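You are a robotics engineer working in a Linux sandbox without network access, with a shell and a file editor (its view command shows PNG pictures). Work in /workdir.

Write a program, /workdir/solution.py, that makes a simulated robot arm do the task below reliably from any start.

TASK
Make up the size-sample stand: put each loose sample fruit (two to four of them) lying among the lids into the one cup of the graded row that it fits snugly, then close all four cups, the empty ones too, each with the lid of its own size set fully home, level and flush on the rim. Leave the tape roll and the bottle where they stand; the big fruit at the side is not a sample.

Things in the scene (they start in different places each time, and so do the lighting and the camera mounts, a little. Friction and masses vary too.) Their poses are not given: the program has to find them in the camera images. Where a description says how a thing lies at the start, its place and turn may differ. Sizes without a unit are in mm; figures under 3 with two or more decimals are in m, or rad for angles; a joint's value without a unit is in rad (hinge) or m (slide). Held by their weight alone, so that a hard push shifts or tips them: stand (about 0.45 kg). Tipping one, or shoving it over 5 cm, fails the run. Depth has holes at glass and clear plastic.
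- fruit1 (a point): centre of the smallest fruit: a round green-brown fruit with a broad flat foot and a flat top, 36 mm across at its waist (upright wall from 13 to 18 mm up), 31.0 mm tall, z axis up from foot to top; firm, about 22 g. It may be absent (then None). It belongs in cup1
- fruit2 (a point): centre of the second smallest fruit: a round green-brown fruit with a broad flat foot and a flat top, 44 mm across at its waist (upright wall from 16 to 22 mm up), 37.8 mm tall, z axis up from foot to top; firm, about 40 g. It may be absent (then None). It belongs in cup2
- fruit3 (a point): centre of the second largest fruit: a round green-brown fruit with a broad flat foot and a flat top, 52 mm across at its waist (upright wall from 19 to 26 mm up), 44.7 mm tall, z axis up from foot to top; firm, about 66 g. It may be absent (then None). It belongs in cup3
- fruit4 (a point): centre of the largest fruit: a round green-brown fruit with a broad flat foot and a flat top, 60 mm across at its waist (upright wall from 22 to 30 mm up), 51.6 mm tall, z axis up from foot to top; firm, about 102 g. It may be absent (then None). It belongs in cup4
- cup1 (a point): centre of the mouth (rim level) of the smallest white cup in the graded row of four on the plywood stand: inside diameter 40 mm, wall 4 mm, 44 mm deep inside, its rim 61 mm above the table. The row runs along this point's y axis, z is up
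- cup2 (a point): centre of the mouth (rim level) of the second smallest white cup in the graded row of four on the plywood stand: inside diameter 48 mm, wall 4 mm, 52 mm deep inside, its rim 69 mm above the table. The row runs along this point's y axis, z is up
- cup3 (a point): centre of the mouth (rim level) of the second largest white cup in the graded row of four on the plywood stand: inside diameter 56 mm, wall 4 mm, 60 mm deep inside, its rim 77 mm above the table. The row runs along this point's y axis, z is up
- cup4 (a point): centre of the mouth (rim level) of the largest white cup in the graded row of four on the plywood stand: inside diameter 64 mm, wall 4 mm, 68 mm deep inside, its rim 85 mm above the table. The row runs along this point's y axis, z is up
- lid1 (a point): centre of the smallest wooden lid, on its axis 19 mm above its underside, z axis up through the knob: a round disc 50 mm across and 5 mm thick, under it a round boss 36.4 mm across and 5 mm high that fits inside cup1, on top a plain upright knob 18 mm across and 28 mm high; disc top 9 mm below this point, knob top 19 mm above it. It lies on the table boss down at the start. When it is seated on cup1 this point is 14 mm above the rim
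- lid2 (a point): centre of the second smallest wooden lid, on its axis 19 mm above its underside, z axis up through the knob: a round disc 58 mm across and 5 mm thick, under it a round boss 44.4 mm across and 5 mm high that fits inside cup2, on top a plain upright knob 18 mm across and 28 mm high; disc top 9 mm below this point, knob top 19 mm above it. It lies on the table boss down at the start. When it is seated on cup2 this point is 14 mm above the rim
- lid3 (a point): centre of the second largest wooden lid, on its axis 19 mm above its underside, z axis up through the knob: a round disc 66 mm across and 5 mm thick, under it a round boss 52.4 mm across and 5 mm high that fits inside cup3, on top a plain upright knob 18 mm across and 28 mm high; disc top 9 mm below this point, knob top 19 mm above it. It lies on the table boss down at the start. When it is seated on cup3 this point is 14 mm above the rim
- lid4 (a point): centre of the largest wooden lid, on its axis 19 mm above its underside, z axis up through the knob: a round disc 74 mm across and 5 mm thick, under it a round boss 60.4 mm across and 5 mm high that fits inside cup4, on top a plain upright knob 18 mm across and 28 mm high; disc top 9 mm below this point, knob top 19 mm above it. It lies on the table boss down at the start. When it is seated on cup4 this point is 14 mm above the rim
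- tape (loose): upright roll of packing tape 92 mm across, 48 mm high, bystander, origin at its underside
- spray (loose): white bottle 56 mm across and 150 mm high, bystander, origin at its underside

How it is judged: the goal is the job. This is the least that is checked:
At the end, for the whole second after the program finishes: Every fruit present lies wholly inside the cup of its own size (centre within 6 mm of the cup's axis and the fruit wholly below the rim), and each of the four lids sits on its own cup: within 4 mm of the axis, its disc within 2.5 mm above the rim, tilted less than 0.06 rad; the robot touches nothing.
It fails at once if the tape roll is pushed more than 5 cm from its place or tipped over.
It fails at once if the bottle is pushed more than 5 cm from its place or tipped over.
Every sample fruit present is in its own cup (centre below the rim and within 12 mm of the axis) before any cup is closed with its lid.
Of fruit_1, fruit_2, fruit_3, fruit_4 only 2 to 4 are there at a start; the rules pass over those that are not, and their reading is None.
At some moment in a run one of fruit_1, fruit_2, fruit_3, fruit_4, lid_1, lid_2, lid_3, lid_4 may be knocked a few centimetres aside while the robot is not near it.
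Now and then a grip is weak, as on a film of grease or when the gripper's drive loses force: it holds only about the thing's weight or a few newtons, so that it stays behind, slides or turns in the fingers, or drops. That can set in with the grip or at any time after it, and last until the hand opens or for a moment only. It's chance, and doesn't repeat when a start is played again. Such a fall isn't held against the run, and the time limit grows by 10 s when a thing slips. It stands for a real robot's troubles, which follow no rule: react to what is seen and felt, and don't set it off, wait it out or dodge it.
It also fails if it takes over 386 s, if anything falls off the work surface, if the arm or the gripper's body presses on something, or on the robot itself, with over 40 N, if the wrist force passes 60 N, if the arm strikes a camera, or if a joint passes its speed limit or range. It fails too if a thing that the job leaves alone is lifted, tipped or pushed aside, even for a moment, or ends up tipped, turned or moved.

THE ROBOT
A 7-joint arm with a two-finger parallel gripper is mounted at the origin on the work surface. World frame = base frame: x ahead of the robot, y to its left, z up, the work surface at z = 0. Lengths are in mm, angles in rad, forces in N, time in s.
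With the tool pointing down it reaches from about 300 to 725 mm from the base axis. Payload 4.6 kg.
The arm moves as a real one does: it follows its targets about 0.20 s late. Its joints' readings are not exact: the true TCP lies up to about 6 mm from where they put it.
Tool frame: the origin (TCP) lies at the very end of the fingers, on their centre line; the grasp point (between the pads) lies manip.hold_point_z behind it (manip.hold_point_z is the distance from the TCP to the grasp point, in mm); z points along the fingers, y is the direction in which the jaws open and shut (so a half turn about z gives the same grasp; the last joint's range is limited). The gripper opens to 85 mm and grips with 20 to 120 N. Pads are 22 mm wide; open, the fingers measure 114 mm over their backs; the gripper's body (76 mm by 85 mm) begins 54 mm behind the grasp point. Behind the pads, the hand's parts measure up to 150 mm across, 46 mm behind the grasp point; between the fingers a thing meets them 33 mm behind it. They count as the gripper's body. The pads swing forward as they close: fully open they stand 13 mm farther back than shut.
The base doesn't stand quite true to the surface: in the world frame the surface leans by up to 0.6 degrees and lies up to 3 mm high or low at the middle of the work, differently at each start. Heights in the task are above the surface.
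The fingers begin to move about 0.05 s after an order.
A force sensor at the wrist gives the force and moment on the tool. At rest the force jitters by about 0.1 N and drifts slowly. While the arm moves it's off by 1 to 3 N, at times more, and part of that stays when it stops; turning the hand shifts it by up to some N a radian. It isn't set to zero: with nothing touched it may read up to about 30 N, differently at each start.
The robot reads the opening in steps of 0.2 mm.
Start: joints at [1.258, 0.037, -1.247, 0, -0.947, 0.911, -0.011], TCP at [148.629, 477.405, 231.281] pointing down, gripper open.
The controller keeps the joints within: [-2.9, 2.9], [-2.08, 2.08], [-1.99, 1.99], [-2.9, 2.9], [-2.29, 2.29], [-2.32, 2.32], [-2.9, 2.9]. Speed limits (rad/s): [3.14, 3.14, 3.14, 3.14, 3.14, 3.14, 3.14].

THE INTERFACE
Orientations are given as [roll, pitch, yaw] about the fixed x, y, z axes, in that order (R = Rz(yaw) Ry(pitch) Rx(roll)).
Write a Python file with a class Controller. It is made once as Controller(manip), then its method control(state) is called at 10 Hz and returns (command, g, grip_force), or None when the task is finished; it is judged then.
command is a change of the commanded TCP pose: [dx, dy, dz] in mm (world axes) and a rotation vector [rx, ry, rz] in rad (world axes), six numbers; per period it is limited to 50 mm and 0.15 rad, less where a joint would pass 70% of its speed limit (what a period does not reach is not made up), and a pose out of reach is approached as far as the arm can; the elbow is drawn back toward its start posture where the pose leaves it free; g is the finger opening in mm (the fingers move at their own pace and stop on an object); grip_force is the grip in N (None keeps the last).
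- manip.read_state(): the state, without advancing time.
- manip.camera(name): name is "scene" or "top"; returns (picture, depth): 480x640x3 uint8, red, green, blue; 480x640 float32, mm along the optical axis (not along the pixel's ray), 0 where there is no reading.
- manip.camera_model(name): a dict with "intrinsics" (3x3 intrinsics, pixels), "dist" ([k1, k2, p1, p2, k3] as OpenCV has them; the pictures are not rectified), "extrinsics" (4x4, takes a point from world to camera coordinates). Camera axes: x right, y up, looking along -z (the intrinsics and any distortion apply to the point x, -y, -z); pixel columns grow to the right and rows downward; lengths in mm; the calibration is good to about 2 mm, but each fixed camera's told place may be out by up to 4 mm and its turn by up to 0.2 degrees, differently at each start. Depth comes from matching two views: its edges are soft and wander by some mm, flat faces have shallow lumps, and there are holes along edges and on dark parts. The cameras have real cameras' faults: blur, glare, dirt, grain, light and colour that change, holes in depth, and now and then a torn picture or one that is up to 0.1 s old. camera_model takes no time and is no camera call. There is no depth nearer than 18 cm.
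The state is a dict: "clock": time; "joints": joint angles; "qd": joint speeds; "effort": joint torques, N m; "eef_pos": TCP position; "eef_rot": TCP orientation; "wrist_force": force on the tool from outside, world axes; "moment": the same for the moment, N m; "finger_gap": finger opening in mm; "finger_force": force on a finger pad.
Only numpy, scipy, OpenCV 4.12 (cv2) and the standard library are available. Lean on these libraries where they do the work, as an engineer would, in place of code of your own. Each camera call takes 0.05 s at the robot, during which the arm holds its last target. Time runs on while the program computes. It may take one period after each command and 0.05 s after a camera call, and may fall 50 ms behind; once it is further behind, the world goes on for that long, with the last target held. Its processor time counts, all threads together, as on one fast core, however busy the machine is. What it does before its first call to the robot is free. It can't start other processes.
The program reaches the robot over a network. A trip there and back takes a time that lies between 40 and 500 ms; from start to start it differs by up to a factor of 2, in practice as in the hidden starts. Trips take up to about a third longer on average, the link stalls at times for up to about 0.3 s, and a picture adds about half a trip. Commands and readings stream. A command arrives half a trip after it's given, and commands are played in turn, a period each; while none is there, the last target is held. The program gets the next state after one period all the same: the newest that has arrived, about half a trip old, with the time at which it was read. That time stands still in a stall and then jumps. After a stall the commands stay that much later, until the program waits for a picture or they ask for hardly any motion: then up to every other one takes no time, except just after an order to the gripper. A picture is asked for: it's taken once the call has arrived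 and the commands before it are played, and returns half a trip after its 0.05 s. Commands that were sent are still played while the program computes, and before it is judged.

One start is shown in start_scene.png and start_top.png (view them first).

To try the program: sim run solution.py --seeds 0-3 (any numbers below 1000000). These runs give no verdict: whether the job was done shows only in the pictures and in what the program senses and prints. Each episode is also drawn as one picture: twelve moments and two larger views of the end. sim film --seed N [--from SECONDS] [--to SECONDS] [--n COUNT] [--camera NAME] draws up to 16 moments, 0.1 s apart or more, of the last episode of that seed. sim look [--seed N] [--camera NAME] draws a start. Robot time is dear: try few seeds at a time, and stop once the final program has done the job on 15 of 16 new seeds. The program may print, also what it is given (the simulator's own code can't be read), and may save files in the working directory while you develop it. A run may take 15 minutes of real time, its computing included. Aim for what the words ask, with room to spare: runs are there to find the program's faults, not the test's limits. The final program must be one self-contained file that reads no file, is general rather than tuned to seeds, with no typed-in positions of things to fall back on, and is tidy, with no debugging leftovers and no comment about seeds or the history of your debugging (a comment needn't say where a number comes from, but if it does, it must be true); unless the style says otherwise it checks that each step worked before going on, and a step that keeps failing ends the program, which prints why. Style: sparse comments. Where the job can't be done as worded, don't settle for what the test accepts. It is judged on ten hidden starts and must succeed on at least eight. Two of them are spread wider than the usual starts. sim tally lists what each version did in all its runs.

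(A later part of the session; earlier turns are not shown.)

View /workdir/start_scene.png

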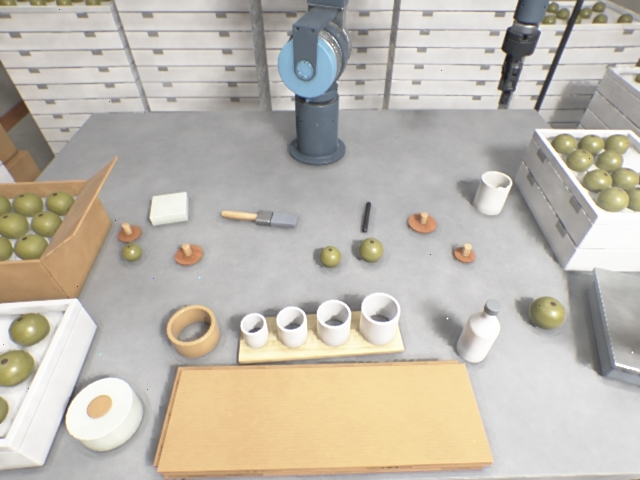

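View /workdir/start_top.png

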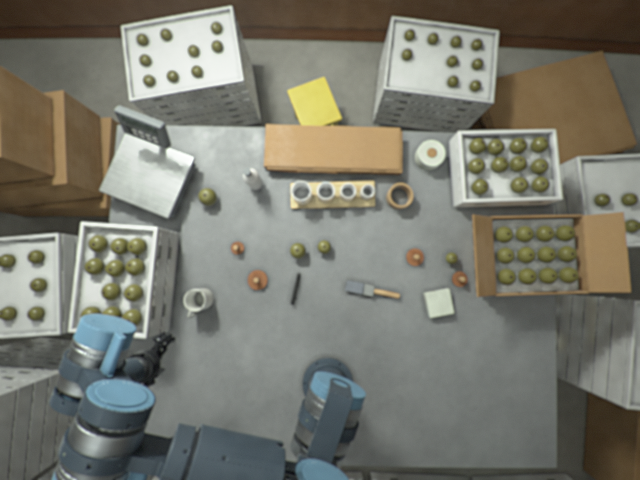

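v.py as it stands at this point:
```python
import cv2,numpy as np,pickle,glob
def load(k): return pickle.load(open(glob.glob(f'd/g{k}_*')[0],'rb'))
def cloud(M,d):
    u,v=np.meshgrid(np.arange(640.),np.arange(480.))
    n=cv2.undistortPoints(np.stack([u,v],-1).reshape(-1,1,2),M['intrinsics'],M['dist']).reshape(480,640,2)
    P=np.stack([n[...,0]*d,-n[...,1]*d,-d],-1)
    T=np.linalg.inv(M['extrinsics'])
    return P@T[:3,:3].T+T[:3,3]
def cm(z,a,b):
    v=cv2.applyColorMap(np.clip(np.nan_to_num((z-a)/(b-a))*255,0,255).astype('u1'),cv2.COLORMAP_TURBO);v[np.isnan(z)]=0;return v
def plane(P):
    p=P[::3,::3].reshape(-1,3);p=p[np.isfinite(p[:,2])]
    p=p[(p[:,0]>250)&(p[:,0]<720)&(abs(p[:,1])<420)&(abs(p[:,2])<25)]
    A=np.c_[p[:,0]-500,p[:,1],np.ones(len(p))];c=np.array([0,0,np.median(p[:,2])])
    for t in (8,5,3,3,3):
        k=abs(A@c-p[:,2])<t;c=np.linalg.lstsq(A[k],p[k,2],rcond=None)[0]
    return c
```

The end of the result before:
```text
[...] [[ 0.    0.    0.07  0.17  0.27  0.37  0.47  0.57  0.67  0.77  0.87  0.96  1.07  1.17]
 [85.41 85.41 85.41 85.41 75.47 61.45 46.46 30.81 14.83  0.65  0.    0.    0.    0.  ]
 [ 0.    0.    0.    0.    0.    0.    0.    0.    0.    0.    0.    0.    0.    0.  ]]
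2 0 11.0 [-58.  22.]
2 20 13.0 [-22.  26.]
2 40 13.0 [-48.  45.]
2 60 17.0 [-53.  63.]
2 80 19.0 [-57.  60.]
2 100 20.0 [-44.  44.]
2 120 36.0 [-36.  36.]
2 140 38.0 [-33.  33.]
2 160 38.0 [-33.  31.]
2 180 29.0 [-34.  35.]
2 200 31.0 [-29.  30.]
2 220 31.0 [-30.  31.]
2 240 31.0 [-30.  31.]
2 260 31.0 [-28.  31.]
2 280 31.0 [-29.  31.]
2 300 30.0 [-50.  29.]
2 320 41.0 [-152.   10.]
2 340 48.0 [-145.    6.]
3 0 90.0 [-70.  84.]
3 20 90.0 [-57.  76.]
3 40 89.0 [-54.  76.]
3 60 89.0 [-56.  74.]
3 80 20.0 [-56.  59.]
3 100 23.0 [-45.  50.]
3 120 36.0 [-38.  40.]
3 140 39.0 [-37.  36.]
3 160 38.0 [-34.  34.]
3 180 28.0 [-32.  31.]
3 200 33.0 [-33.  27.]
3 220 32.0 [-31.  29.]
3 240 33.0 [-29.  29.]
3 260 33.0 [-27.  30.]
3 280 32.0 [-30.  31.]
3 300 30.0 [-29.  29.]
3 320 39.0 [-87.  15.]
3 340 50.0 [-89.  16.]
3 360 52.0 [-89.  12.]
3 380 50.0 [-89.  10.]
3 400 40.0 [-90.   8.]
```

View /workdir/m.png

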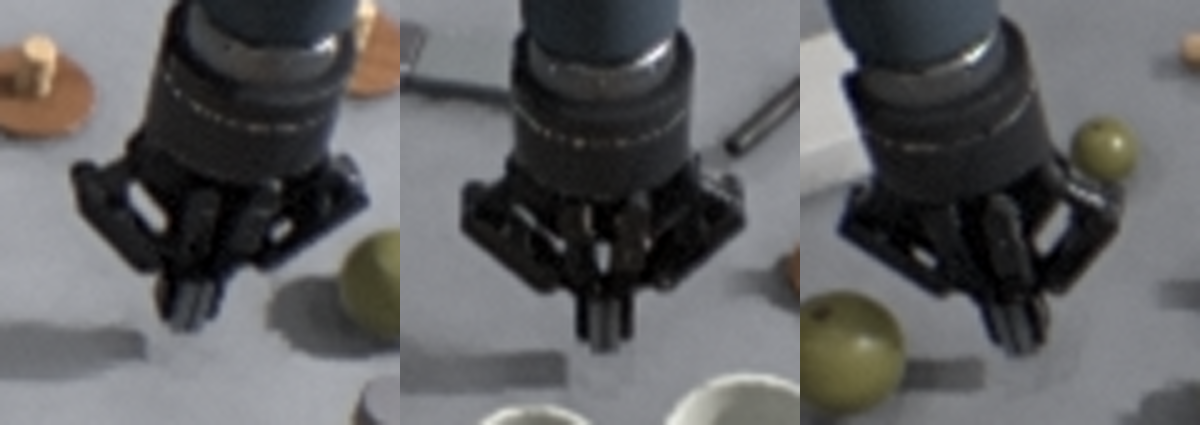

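```bash
cd /workdir; cat > p1.py <<'E'
"""Size-sample stand: put each fruit into its cup, then close every cup with its lid.

Positions are in a table frame (surface at z = 0) measured by the scene camera. The arm is
tied to it by touching the table and by sighting its own wrist. Sizes are indexed 0 to 3.
"""
from dataclasses import dataclass, field

import cv2
import numpy as np
from scipy import ndimage
from scipy.optimize import least_squares
from scipy.spatial.transform import Rotation

cv2.setNumThreads(1)

FRUIT_D = np.array([36.0, 44.0, 52.0, 60.0])
FRUIT_MID = 0.43  # height of a fruit's centre, per unit diameter
CUP_R = np.array([20.0, 24.0, 28.0, 32.0])
CUP_WALL = 4.0
RIM_Z = np.array([61.0, 69.0, 77.0, 85.0])
CUP_ALONG = np.array([-115.0, -45.0, 33.0, 119.0])  # along the row, measured in the pictures
LID_R = np.array([25.0, 29.0, 33.0, 37.0])
BOSS_H, DISC_H, KNOB_H, KNOB_D = 5.0, 5.0, 28.0, 18.0
WRIST_R = 32.0
UP = np.array([0.0, 0.0, 1.0])


def unit(v):
    return v / np.linalg.norm(v, axis=-1, keepdims=True)


def dist2(a, b):
    return np.linalg.norm(np.asarray(a)[..., :2] - np.asarray(b)[..., :2], axis=-1)


def circle(n, normal=UP):
    """n unit vectors around `normal`."""
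    u = unit(np.cross(normal, [0.0, 1.0, 0.0] if abs(normal[1]) < 0.9 else UP))
    a = np.linspace(0, 2 * np.pi, n, endpoint=False)[:, None]
    return np.cos(a) * u + np.sin(a) * np.cross(normal, u)


def sample(image, px):
    return ndimage.map_coordinates(image, [px[..., 1], px[..., 0]], order=1, mode="nearest")


class Camera:
    def __init__(self, model):
        self.K, self.dist = np.array(model["intrinsics"]), np.array(model["dist"])
        pose = np.linalg.inv(model["extrinsics"])
        self.R, self.eye = pose[:3, :3] * [1, -1, -1], pose[:3, 3]
        grid = np.stack(np.meshgrid(np.arange(640.0), np.arange(480.0)), -1)
        flat = cv2.undistortPoints(grid.reshape(-1, 1, 2), self.K, self.dist)
        self.local_rays = np.dstack([flat.reshape(480, 640, 2), np.ones((480, 640))])
        self.transform(np.eye(3), np.zeros(3))

    def transform(self, R, t):
        self.R, self.eye = R @ self.R, R @ self.eye + t
        self.rays = (self.local_rays @ self.R.T).astype(np.float32)

    def cloud(self, depth):
        return self.rays * depth[..., None] + self.eye.astype(np.float32)

    def depth_of(self, points):
        return (points - self.eye) @ self.R[:, 2]

    def project(self, points):
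        local = (np.reshape(points, (-1, 3)) - self.eye) @ self.R
        px = cv2.projectPoints(local, np.zeros(3), np.zeros(3), self.K, self.dist)[0]
        return px.reshape(np.shape(points)[:-1] + (2,))

    def level(self, depth):
        """Move this camera's frame onto the table plane; returns the plane's frame in the old one."""
        p = self.cloud(depth)[::3, ::3].reshape(-1, 3).astype(float)
        p = p[(abs(p[:, 0] - 490) < 240) & (abs(p[:, 1]) < 420) & (abs(p[:, 2]) < 30)]
        A = np.c_[p[:, :2], np.ones(len(p))]
        c = np.array([0, 0, np.median(p[:, 2])])
        for band in (8, 5, 4, 3, 3):
            near = abs(A @ c - p[:, 2]) < band
            c = np.linalg.lstsq(A[near], p[near, 2], rcond=None)[0]
        R, t = Rotation.from_rotvec([c[1], -c[0], 0]).as_matrix(), c[2] * UP
        self.transform(R.T, -R.T @ t)
        return R, t


def merge_frames(frames):
    """Per-pixel middle value of a few frames, which drops tears and fills depth holes."""
    rgb = np.array([f[0] for f in frames], np.float32)
    gain = rgb[:, ::8, ::8].mean((1, 2), keepdims=True)
    rgb *= gain.mean(0) / gain
    rgb = (rgb.sum(0) - rgb.min(0) - rgb.max(0)) / (len(rgb) - 2) if len(rgb) > 2 else rgb.mean(0)
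    depth = np.array([f[1] for f in frames], np.float32)
    depth[depth <= 0] = np.nan
    count = np.isfinite(depth).sum(0, keepdims=True)
    depth.sort(0)
    middle = [np.take_along_axis(depth, np.maximum(i, 0), 0)[0] for i in ((count - 1) // 2, count // 2)]
    return rgb, (middle[0] + middle[1]) / 2


class View:
    """One look through a camera: points in the table frame and white-balanced colour."""

    def __init__(self, cam, rgb, depth):
        self.cam, self.depth = cam, depth
        self.P = cam.cloud(depth)
        x, y, self.z = np.moveaxis(self.P, -1, 0)
        reach = np.hypot(x, y)
        self.work = (x > 120) & (reach > 220) & (reach < 820)
        table = self.work & (abs(self.z) < 4)
        r, g, b = np.moveaxis(rgb * (100 / np.median(rgb[table][::5], 0)), -1, 0)
        self.grey = (r + 2 * g + b) / 4
        self.red, self.green = r - g, g - b
        r, g, b = (cv2.GaussianBlur(c, (0, 0), 0.9) for c in (r, g, b))
        self.is_lid = (r - g > 0.13 * r + 2) & (r - g > 0.9 * (g - b))
        self.is_fruit = (g - b > 0.14 * g + 2) & (r - g < 0.4 * (g - b))
        step = np.hypot(*np.gradient(depth))
        self.solid = step < 0.009 * depth

    def hidden(self, points, margin):
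        return sample(self.depth, self.cam.project(points)) < self.cam.depth_of(points) - margin

    def obstacles(self):
        return self.P[self.solid & (self.z > 7) & (self.z < 330) & (self.P[..., 0] > 120)
                      & (self.P[..., 0] < 900) & (abs(self.P[..., 1]) < 700)]


CELL, GRID_X, GRID_Y = 3.0, (100.0, 850.0), (-750.0, 750.0)


def plan_view(points):
    """Point counts on a grid over the table."""
    bins = [np.arange(lo, hi + 1, CELL) for lo, hi in (GRID_X, GRID_Y)]
    return np.histogram2d(points[:, 0], points[:, 1], bins)[0].astype(np.float32)


def cell_xy(index):
    return (np.asarray(index) + 0.5) * CELL + [GRID_X[0], GRID_Y[0]]


def clusters(points, spread, least):
    """Centres of the dense spots among points, the densest first."""
    density = cv2.GaussianBlur(plan_view(points), (0, 0), spread / CELL) * 2 * np.pi * (spread / CELL) ** 2
    peaks = np.argwhere((density == cv2.dilate(density, np.ones((9, 9)))) & (density > least))
    return cell_xy(peaks[np.argsort(-density[tuple(peaks.T)])][:20])


def fit_outline(view, channel, outline, start, reaches=(4.0, 2.5, 2.0)):
    """Fit outline(params) to where `channel` falls off. Returns params and the share of it seen."""
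    params, share = np.array(start, float), 0.0
    image = cv2.GaussianBlur(channel, (0, 0), 0.6)
    for reach in reaches:
        points = outline(params)
        px = view.cam.project(points)
        normal = unit((np.roll(px, -1, 0) - np.roll(px, 1, 0))[:, ::-1] * [1, -1])
        normal *= np.sign(np.sum(normal * (px - px.mean(0))))
        t = np.arange(-reach - 1.5, reach + 1.6, 0.25)
        profile = sample(image, px[:, None] + t[:, None] * normal[:, None])
        fall, t = profile[:, :-4] - profile[:, 4:], t[2:-2]
        peak = t[np.argmax(np.where(abs(t) <= reach, fall, -np.inf), 1)]
        weight = np.maximum(fall, 0) * (abs(t - peak[:, None]) < 1.6) + 1e-9
        shift = weight @ t / weight.sum(1)
        strength = fall.max(1)
        clear = ~(sample(view.depth, px + 1.5 * normal) < view.cam.depth_of(points) - 22)
        good = clear & (strength > max(2.0, 0.3 * np.percentile(strength, 80))) & (abs(peak) < reach)
        if good.sum() < 8:
            return params, 0.0
        J = np.stack([np.sum((view.cam.project(outline(params + 0.1 * e)) - px) * normal, 1) / 0.1
                      for e in np.eye(len(params))], 1)
        fit = least_squares(lambda d: np.r_[J[good] @ d - shift[good], 0.02 * d], np.zeros(len(params)),
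                            loss="cauchy", f_scale=0.4)
        params = params + fit.x
        share = np.mean(good & (abs(J @ fit.x - shift) < 0.7))
    return params, share


def ball_outline(cam, centre, diameter):
    return centre + 0.49 * diameter * circle(48, unit(cam.eye - centre))


def disc_outline(cam, top, radius, normal=UP):
    """Silhouette of a lid's disc whose upper face is centred on `top`."""
    ring = circle(64, normal)
    facing = np.clip(0.5 + 2 * ring @ unit(cam.eye - top), 0, 1)[:, None]
    return top + radius * ring - 0.7 * DISC_H * facing * normal


@dataclass
class Item:
    kind: str
    pos: np.ndarray  # fruit: its centre; lid: centre of the disc's upper face
    diameter: float
    quality: float
    normal: np.ndarray = field(default_factory=lambda: UP)

    @property
    def size(self):
        return int(np.argmin(abs((FRUIT_D if self.kind == "fruit" else 2 * LID_R) - self.diameter)))


def distinct(items):
    kept = []
    for item in sorted(items, key=lambda i: -i.quality):
        if all(dist2(item.pos, k.pos) > 25 or k.kind != item.kind for k in kept):
            kept.append(item)
    return kept


def find_fruits(view):
    cloud = view.P[view.work & view.is_fruit & (view.z > 8) & (view.z < 85)]
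    found = []
    for xy in clusters(cloud, 9, 7):
        near = cloud[dist2(cloud, xy) < 24]
        diameter = np.clip((np.percentile(near[:, 2], 92) + 1) / 0.86, 34, 80)
        near = cloud[dist2(cloud, xy) < 0.6 * diameter]
        toward = unit(view.cam.eye - np.r_[xy, 0])
        xy = least_squares(
            lambda c: np.linalg.norm(near - np.r_[c, FRUIT_MID * diameter], axis=1) - 0.47 * diameter,
            xy - 0.3 * diameter * toward[:2], loss="cauchy", f_scale=2).x
        (x, y, d), share = fit_outline(
            view, view.green, lambda p: ball_outline(view.cam, np.r_[p[:2], FRUIT_MID * p[2]], p[2]),
            np.r_[xy, diameter])
        if share > 0.35 and 29 < d < 66 and diameter < 68:
            found.append(Item("fruit", np.array([x, y, FRUIT_MID * d]), d, share))
    return distinct(found)


def find_lids(view):
    height = BOSS_H + DISC_H
    cloud = view.P[view.work & view.is_lid & (abs(view.z - height) < 7)]
    tall = view.P[view.work & (view.z > 19) & (view.z < 48)]
    found = []
    for xy in clusters(cloud, 16, 12):
        near = cloud[dist2(cloud, xy) < 42]
        xy, radius = near[:, :2].mean(0), np.clip(np.percentile(dist2(near, near.mean(0)), 90), 25, 37)
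        (x, y, r), share = fit_outline(
            view, view.red, lambda p: disc_outline(view.cam, np.r_[p[:2], height], p[2]), np.r_[xy, radius])
        if share > 0.35 and 21 < r < 41 and np.sum(dist2(tall, [x, y]) < 12) >= 4:
            found.append(Item("lid", np.array([x, y, height]), 2 * r, share))
    return distinct(found)


def cup_walls(view):
    return view.P[view.work & ~view.is_lid & ~view.is_fruit & (view.z > 24) & (view.z < 90)]
E
cat > t1.py <<'E'
from v import load
from p1 import *
import time,sys
np.set_printoptions(suppress=True,linewidth=200,precision=1)
def views(k):
    D=load(k);V=[]
    for c in ('scene','top'):
        cam=Camera(D[c+'_model']);rgb,d=merge_frames(D[c][:3]);cam.level(d);V.append(View(cam,rgb,d))
    return V
if __name__=='__main__':
  o=[]
  for k in range(12):
    print('seed',k)
    for v in views(k):
        t=time.time();it=find_fruits(v)+find_lids(v)
        print('  %.2f'%(time.time()-t),' '.join('%s(%d,%d d%.1f q%.1f)'%(i.kind[0],*i.pos[:2],i.diameter,i.quality) for i in sorted(it,key=lambda i:(i.kind,i.pos[1]))))
        if v.cam.eye[0]>800:
            im=np.dstack([v.grey]*3).clip(0,255).astype('u1');im[v.is_lid,2]=255;im[v.is_fruit,1]=255;o.append(im[150:380])
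  cv2.imwrite('m.png',np.vstack([np.hstack(o[i:i+2]) for i in range(0,12,2)]))
E
python3 t1.py
```

View /workdir/m.png

```text
seed 0
  0.17 f(406,-392 d54.8 q0.8) f(447,-296 d31.4 q0.9) f(469,416 d50.2 q0.7) f(564,440 d41.2 q0.8) l(414,-128 d72.4 q1.0) l(483,3 d64.5 q0.8) l(551,98 d48.6 q0.9) l(468,110 d56.3 q0.9)
  0.11 f(419,-390 d55.3 q1.0) f(458,-295 d31.4 q1.0) f(574,447 d34.7 q0.8) l(421,-127 d74.1 q1.0) l(491,5 d66.1 q1.0) l(559,99 d49.5 q1.0) l(476,111 d57.1 q1.0)
seed 1
  0.14 f(481,-479 d33.3 q1.0) f(486,-287 d41.1 q1.0) f(509,4 d57.1 q1.0) f(714,79 d40.9 q0.4) f(699,160 d39.8 q0.4) f(681,457 d65.7 q0.9) l(512,-391 d65.0 q0.9) l(376,270 d48.1 q0.9) l(506,307 d56.7 q0.9) l(563,387 d72.8 q1.0)
  0.16 f(479,-475 d32.4 q1.0) f(485,-281 d39.1 q1.0) f(728,-34 d39.2 q0.5) f(507,11 d55.1 q1.0) f(723,12 d35.0 q0.4) f(680,466 d62.4 q0.9) l(507,-386 d65.8 q1.0) l(371,276 d50.4 q1.0) l(502,313 d57.9 q1.0) l(559,394 d74.1 q1.0)
seed 2
  0.08 f(454,-166 d32.7 q1.0) f(462,111 d58.0 q1.0) f(674,437 d65.7 q0.9) f(464,462 d50.0 q0.9) l(556,-421 d49.0 q0.9) l(469,-253 d56.7 q0.9) l(439,10 d65.0 q1.0) l(381,179 d72.5 q1.0)
  0.10 f(461,-166 d31.5 q1.0) f(467,111 d54.7 q0.9) f(470,459 d47.9 q1.0) l(560,-422 d49.1 q1.0) l(473,-254 d56.9 q1.0) l(444,8 d67.1 q1.0) l(386,176 d74.1 q1.0)
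seed 3
  0.11 f(508,-355 d56.7 q0.9) f(359,-255 d30.9 q1.0) f(531,-162 d40.5 q0.9) f(545,334 d50.0 q0.8) l(454,-161 d56.4 q0.9) l(472,115 d48.5 q0.9) l(400,189 d64.0 q0.9) l(371,359 d71.6 q0.9)
  0.09 f(510,-357 d54.5 q1.0) f(364,-257 d31.6 q1.0) f(535,-164 d38.8 q1.0) f(549,334 d44.9 q0.9) l(455,-163 d56.6 q1.0) l(474,112 d48.4 q1.0) l(402,185 d64.9 q1.0) l(375,355 d73.1 q1.0)
seed 4
  0.09 f(512,-417 d40.1 q1.0) f(479,-317 d56.0 q0.9) f(383,233 d32.9 q0.9) f(444,358 d50.7 q0.8) l(485,-209 d64.6 q0.9) l(445,-106 d56.3 q0.9) l(427,-8 d48.8 q0.9) l(513,259 d72.4 q1.0)
  0.10 f(511,-420 d39.4 q1.0) f(478,-319 d54.7 q1.0) f(384,236 d30.2 q1.0) f(446,364 d45.2 q0.8) l(483,-210 d65.6 q1.0) l(443,-107 d58.8 q1.0) l(425,-9 d49.9 q1.0) l(512,258 d73.9 q1.0)
seed 5
  0.10 f(452,-475 d58.0 q0.8) f(513,-282 d48.8 q0.9) f(454,302 d40.3 q0.9) f(504,399 d32.1 q0.8) l(398,-204 d65.2 q0.9) l(539,7 d56.9 q0.9) l(501,199 d72.9 q0.9) l(618,319 d48.2 q0.7)
  0.08 f(450,-476 d55.7 q1.0) f(514,-282 d46.9 q1.0) f(458,306 d38.6 q1.0) f(511,405 d29.4 q1.0) l(396,-202 d65.8 q1.0) l(539,9 d57.1 q1.0) l(501,200 d73.7 q1.0) l(621,321 d48.8 q1.0)
seed 6
  0.14 f(375,-253 d47.7 q1.0) f(517,209 d57.6 q0.8) f(408,267 d31.5 q0.8) f(534,288 d41.4 q0.9) l(494,-461 d48.4 q0.8) l(497,-213 d56.6 q0.9) l(418,-164 d64.4 q0.9) l(511,459 d73.5 q0.9)
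  0.16 f(375,-254 d47.0 q1.0) f(515,208 d53.8 q1.0) f(406,268 d30.3 q1.0) f(532,289 d37.7 q1.0) l(490,-461 d48.7 q1.0) l(495,-214 d58.2 q1.0) l(415,-165 d64.9 q1.0) l(507,456 d74.2 q1.0)
seed 7
  0.10 f(474,-386 d47.9 q0.9) f(495,-254 d32.1 q1.0) f(631,264 d42.1 q0.9) f(425,371 d58.4 q0.7) l(366,-300 d64.1 q0.9) l(547,-188 d56.6 q0.9) l(503,-48 d72.5 q1.0) l(513,323 d47.8 q0.9)
  0.08 f(477,-389 d46.7 q1.0) f(498,-257 d31.7 q1.0) f(631,266 d37.8 q1.0) f(424,373 d52.3 q0.9) l(365,-303 d64.9 q1.0) l(547,-191 d56.4 q1.0) l(502,-51 d73.2 q1.0) l(511,321 d47.6 q1.0)
seed 8
  0.10 f(458,-460 d46.9 q0.9) f(538,-13 d40.9 q0.9) f(490,431 d59.8 q0.9) f(700,452 d65.4 q0.6) l(404,-147 d72.4 q1.0) l(537,85 d48.7 q0.9) l(468,183 d63.8 q0.9) l(464,289 d55.6 q0.9)
  0.10 f(457,-464 d46.9 q0.9) f(536,-13 d39.0 q1.0) f(486,434 d56.8 q1.0) f(702,457 d65.3 q0.8) l(400,-149 d73.6 q1.0) l(534,84 d49.0 q1.0) l(464,182 d65.6 q1.0) l(461,288 d57.3 q1.0)
seed 9
  0.11 f(636,-320 d57.1 q1.0) f(524,80 d49.4 q1.0) f(590,388 d32.1 q0.6) l(418,-310 d56.6 q0.9) l(502,-44 d48.3 q0.9) l(443,185 d72.5 q1.0) l(490,380 d64.6 q0.9)
  0.08 f(645,-320 d54.1 q1.0) f(535,82 d46.5 q0.9) l(424,-310 d56.5 q1.0) l(509,-45 d49.1 q1.0) l(451,182 d73.5 q1.0)
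seed 10
  0.09 f(416,-373 d39.8 q1.0) f(481,91 d32.6 q1.0) f(359,436 d50.9 q0.8) f(623,438 d65.8 q0.9) l(618,-283 d57.2 q0.9) l(467,-97 d48.3 q0.9) l(428,183 d63.9 q0.9) l(578,330 d72.5 q0.9)
  0.08 f(415,-377 d38.9 q1.0) f(482,89 d30.9 q1.0) f(359,436 d48.8 q1.0) l(615,-286 d57.4 q1.0) l(465,-100 d49.1 q1.0) l(427,179 d65.0 q1.0) l(577,325 d73.7 q1.0)
seed 11
  0.09 f(406,-287 d48.1 q1.0) f(552,312 d41.9 q1.0) f(667,438 d65.3 q0.9) l(511,-413 d64.5 q0.9) l(415,-170 d48.1 q0.9) l(508,151 d56.0 q0.9) l(454,399 d72.5 q1.0)
  0.04 f(403,-286 d46.6 q1.0) l(507,-413 d65.3 q1.0) l(410,-170 d48.9 q1.0) l(504,152 d56.1 q1.0)
```

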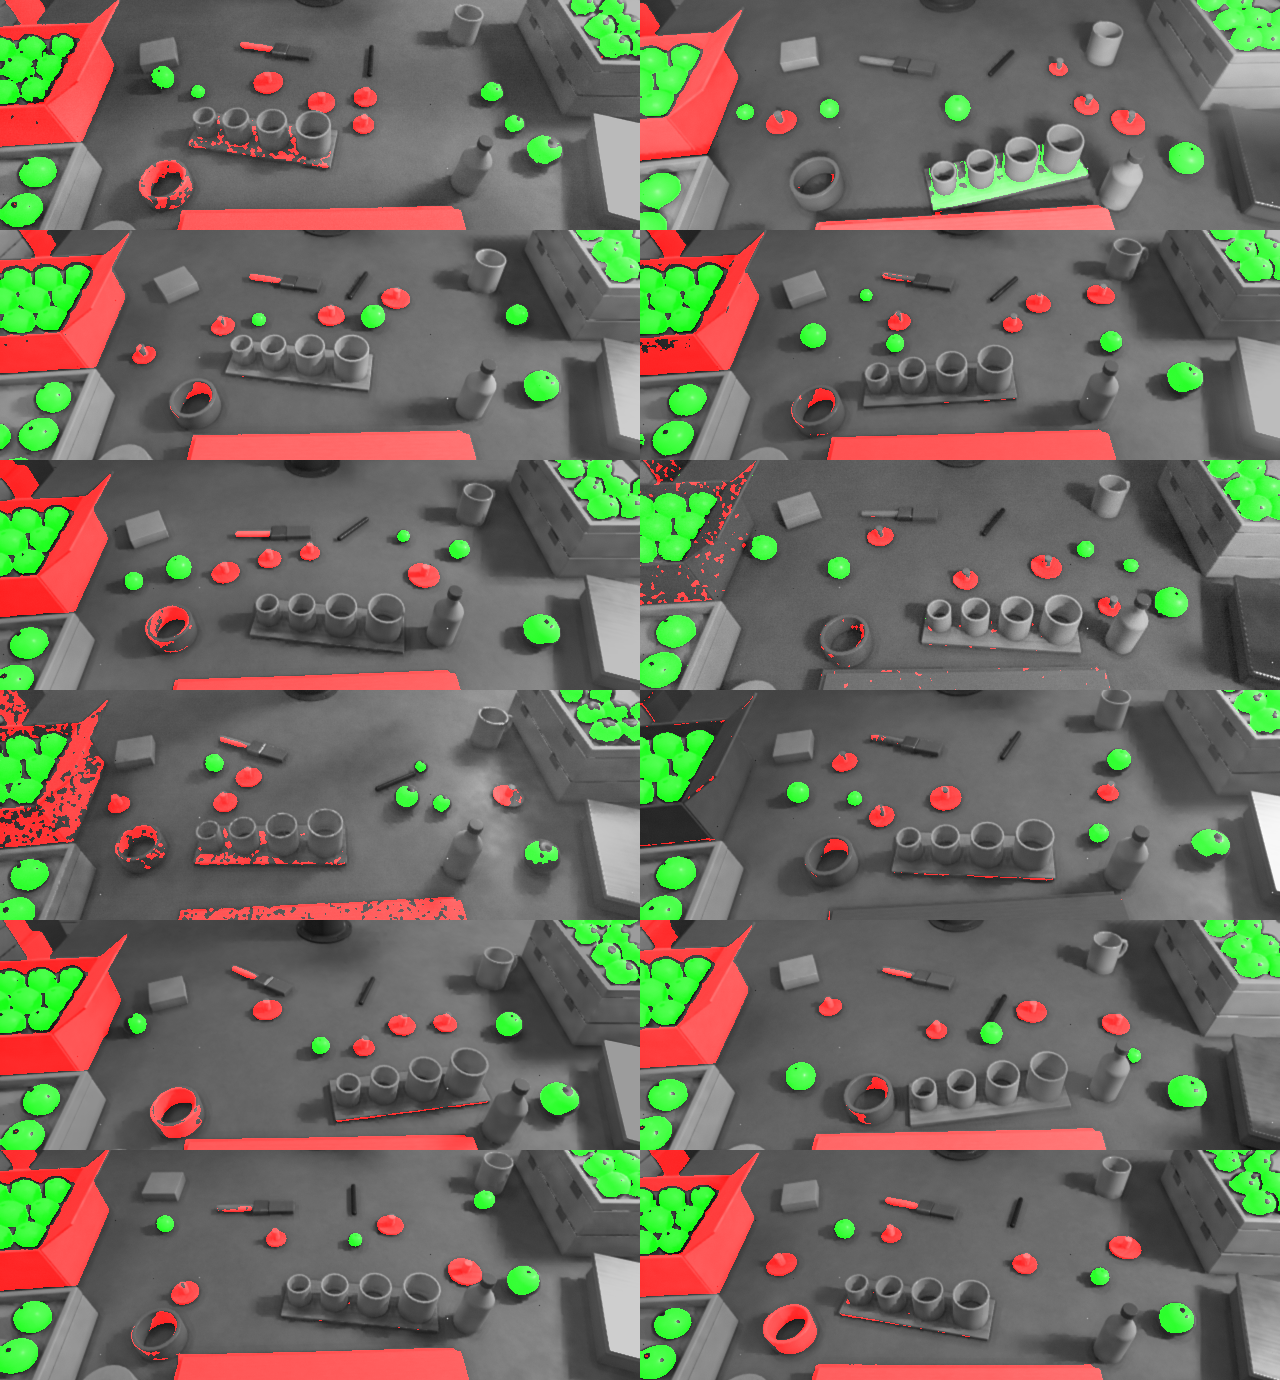

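```bash
cd /workdir; cat > t2.py <<'E'
from t1 import *
np.set_printoptions(precision=2)
def ring_scores(view):
    w=cup_walls(view); out=[]
    for r,z in zip(CUP_R+2,RIM_Z):
        g=np.minimum(plan_view(w[(w[:,2]>z-25)&(w[:,2]<z+4)]),1)
        a=np.arange(-15,16)*CELL;d=np.hypot(a[:,None],a)
        k=(abs(d-r)<3.2).astype('f4');k/=k.sum();i=(d<r-7).astype('f4');k-=i/i.sum()
        out.append(cv2.filter2D(g,-1,k))
    return out
def depthfit(view,k,xy):
    w=cup_walls(view);w=view.P[view.solid&(view.z>24)&(view.z<RIM_Z[k]-5)];w=w[dist2(w,xy)<CUP_R[k]+10]
    t=unit(view.cam.eye[:2]-xy);f=unit(w[:,:2]-xy)@t;m=abs(f)>0.35;w=w[m];r=CUP_R[k]+4*(f[m]>0)
    return least_squares(lambda c:dist2(w,c)-r,xy,loss='cauchy',f_scale=1).x
def rimfit(view,k,xy):
    c=np.r_[xy,RIM_Z[k]];ring=circle(32);n=32
    for it in range(2):
        ring=circle(96);pts=c+(CUP_R[k]+2)*ring;px=view.cam.project(pts)
        nrm=unit((np.roll(px,-1,0)-np.roll(px,1,0))[:,::-1]*[1,-1]);nrm*=np.sign(np.sum(nrm*(px-px.mean(0))))
        J=np.stack([np.sum((view.cam.project(pts+e)-px)*nrm,1) for e in np.eye(3)[:2]],1)
        half=2*np.sum(J*ring[:,:2],1)
        t=np.arange(-3.5,3.6,.5);prof=sample(view.grey,px[:,None]+t[:,None]*nrm[:,None])
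        from scipy.special import erf
        def res(d):
            u=t-(J@d[:2])[:,None];s=d[2]
            A=np.stack([np.ones_like(u),erf((u-half[:,None])/s),erf((u+half[:,None])/s)],-1)
            co=np.linalg.solve(A.transpose(0,2,1)@A,A.transpose(0,2,1)@prof[...,None])
            return ((A@co)[...,0]-prof).ravel()
        f=least_squares(res,[0,0,1.],loss='soft_l1',f_scale=5,bounds=([-5,-5,.5],[5,5,3]));c[:2]+=f.x[:2]
    return c[:2],f.x[2]
if __name__=='__main__':
  o=[];A=[];DD=[]
  for s in range(12):
    v=views(s)[0];S=ring_scores(v)
    C=[cell_xy(np.unravel_index(x[120:].argmax(),x[120:].shape))+[360,0] for x in S]
    D=np.array([depthfit(v,k,depthfit(v,k,C[k])) for k in range(4)]);F=[rimfit(v,k,D[k]) for k in range(4)];sg=[f[1] for f in F];F=np.array([f[0] for f in F])
    ax=unit(F[3]-F[0]);n=np.array([ax[1],-ax[0]])
    print(s,np.array([x[120:].max() for x in S]),'F-D',(F-D).T.ravel(),'al',(F-F.mean(0))@ax,(F-F.mean(0))@n,(D-D.mean(0))@n,np.mean(sg).round(1))
    A.append((F-F.mean(0))@ax);DD.append(F-D)
    c=v.cam.project(np.r_[F.mean(0),65]).astype(int)
    im=cv2.resize(v.grey[c[1]-38:c[1]+38,c[0]-90:c[0]+100],None,fx=3.5,fy=3.5,interpolation=2);im=np.dstack([im]*3).clip(0,255).astype('u1')
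    for k in range(4):
        for p in v.cam.project(np.r_[F[k],RIM_Z[k]]+(CUP_R[k]+2)*circle(16)): cv2.circle(im,tuple(np.round((p-c+[90,38]+.5)*3.5-.5).astype(int)),1,(0,0,255),-1)
    o.append(im)
  print(np.median(A,0),np.std(A,0),np.mean(DD,(0,1)),np.std(DD,(0,1)))
  cv2.imwrite('m.png',np.vstack([np.hstack(o[i:i+2]) for i in range(0,12,2)]))
E
python3 t2.py
```

View /workdir/m.png

```text
0 [0.6  0.64 0.67 0.75] F-D [ 1.29  0.47  0.62  0.84  0.37  0.9   0.32 -0.04] al [-63.28 -61.52  18.33 106.46] [-0.67  1.06  0.28 -0.67] [-1.15  1.5   0.45 -0.79] 1.2
1 [0.75 0.75 0.72 0.76] F-D [ 0.49  1.42  0.65  1.29 -0.28  0.88 -0.04 -1.16] al [-115.64  -43.87   35.88  123.63] [ 0.03 -0.09  0.04  0.03] [ 0.52 -0.73  0.32 -0.11] 1.1
2 [0.54 0.61 0.64 0.68] F-D [ 0.73  0.88 -0.15  0.46 -0.17  0.56 -1.03  1.27] al [-62.29 -61.81  18.11 106.  ] [-0.89  1.5   0.28 -0.89] [-1.19  1.17  0.7  -0.68] 1.1
3 [0.6  0.71 0.65 0.71] F-D [-3.22  0.47  0.31 -0.5  -1.58  1.13  0.52 -0.54] al [-64.31 -61.21  18.8  106.72] [-3.04  4.91  1.17 -3.04] [-0.57  3.72  0.13 -3.28] 1.2
4 [0.59 0.67 0.73 0.73] F-D [ 1.81  0.29  0.47  0.62 -0.92  0.89  1.69 -0.3 ] al [-115.74  -44.     35.89  123.85] [ 0.03 -0.05  0.    0.03] [-1.18  0.54  0.55  0.1 ] 1.1
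5 [0.76 0.72 0.73 0.78] F-D [ 0.03  0.64  0.49  0.91  1.87  0.41 -0.36 -0.16] al [-116.07  -43.92   35.94  124.04] [-0.01 -0.01  0.02 -0.01] [ 0.6  -0.13 -0.02 -0.45] 1.1
6 [0.64 0.73 0.66 0.71] F-D [ 0.64  0.8   3.18  0.36  0.69  1.14 -0.08  0.5 ] al [-137.49  -65.89  101.38  102.  ] [ 0.4   0.36 -1.16  0.4 ] [ 1.01  0.83 -3.13  1.29] 1.1
7 [0.69 0.74 0.71 0.75] F-D [ 0.38 -0.25  0.55  0.14  0.09  0.48 -1.56  0.45] al [-137.15  -65.5   100.63  102.03] [ 0.6   0.43 -1.64  0.6 ] [ 0.45  0.96 -2.14  0.73] 1.2
8 [0.69 0.67 0.7  0.7 ] F-D [ 0.4   0.5   1.45  0.9   0.37 -0.06  0.64  0.07] al [-59.6  -62.55  17.23 104.92] [-0.69  1.12  0.26 -0.69] [-0.29  1.46 -0.42 -0.76] 1.2
9 [0.79 0.68 0.69 0.7 ] F-D [ 1.    0.97  0.05  0.43  0.95 -0.2  -2.92  0.69] al [-137.8   -65.75  101.07  102.48] [ 1.1   0.99 -3.19  1.1 ] [ 0.58  0.61 -2.36  1.17] 1.1
10 [0.67 0.69 0.77 0.71] F-D [-3.73  0.96  0.53  0.37  1.96  0.8  -0.07 -0.45] al [-61.32 -62.05  17.8  105.57] [-3.46  5.61  1.3  -3.46] [ 0.01  4.26  0.2  -4.48] 1.2
11 [0.59 0.72 0.65 0.66] F-D [ 1.96  1.09  0.92  0.62 -0.43  0.66 -0.22  0.09] al [-115.4   -43.82   35.73  123.49] [ 0.09 -0.14 -0.03  0.09] [-0.8   0.03  0.15  0.62] 1.1
[-115.52  -61.66   35.81  106.23] [32.09  9.27 33.39  9.2 ] [0.53 0.16] [1.03 0.9 ]
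```

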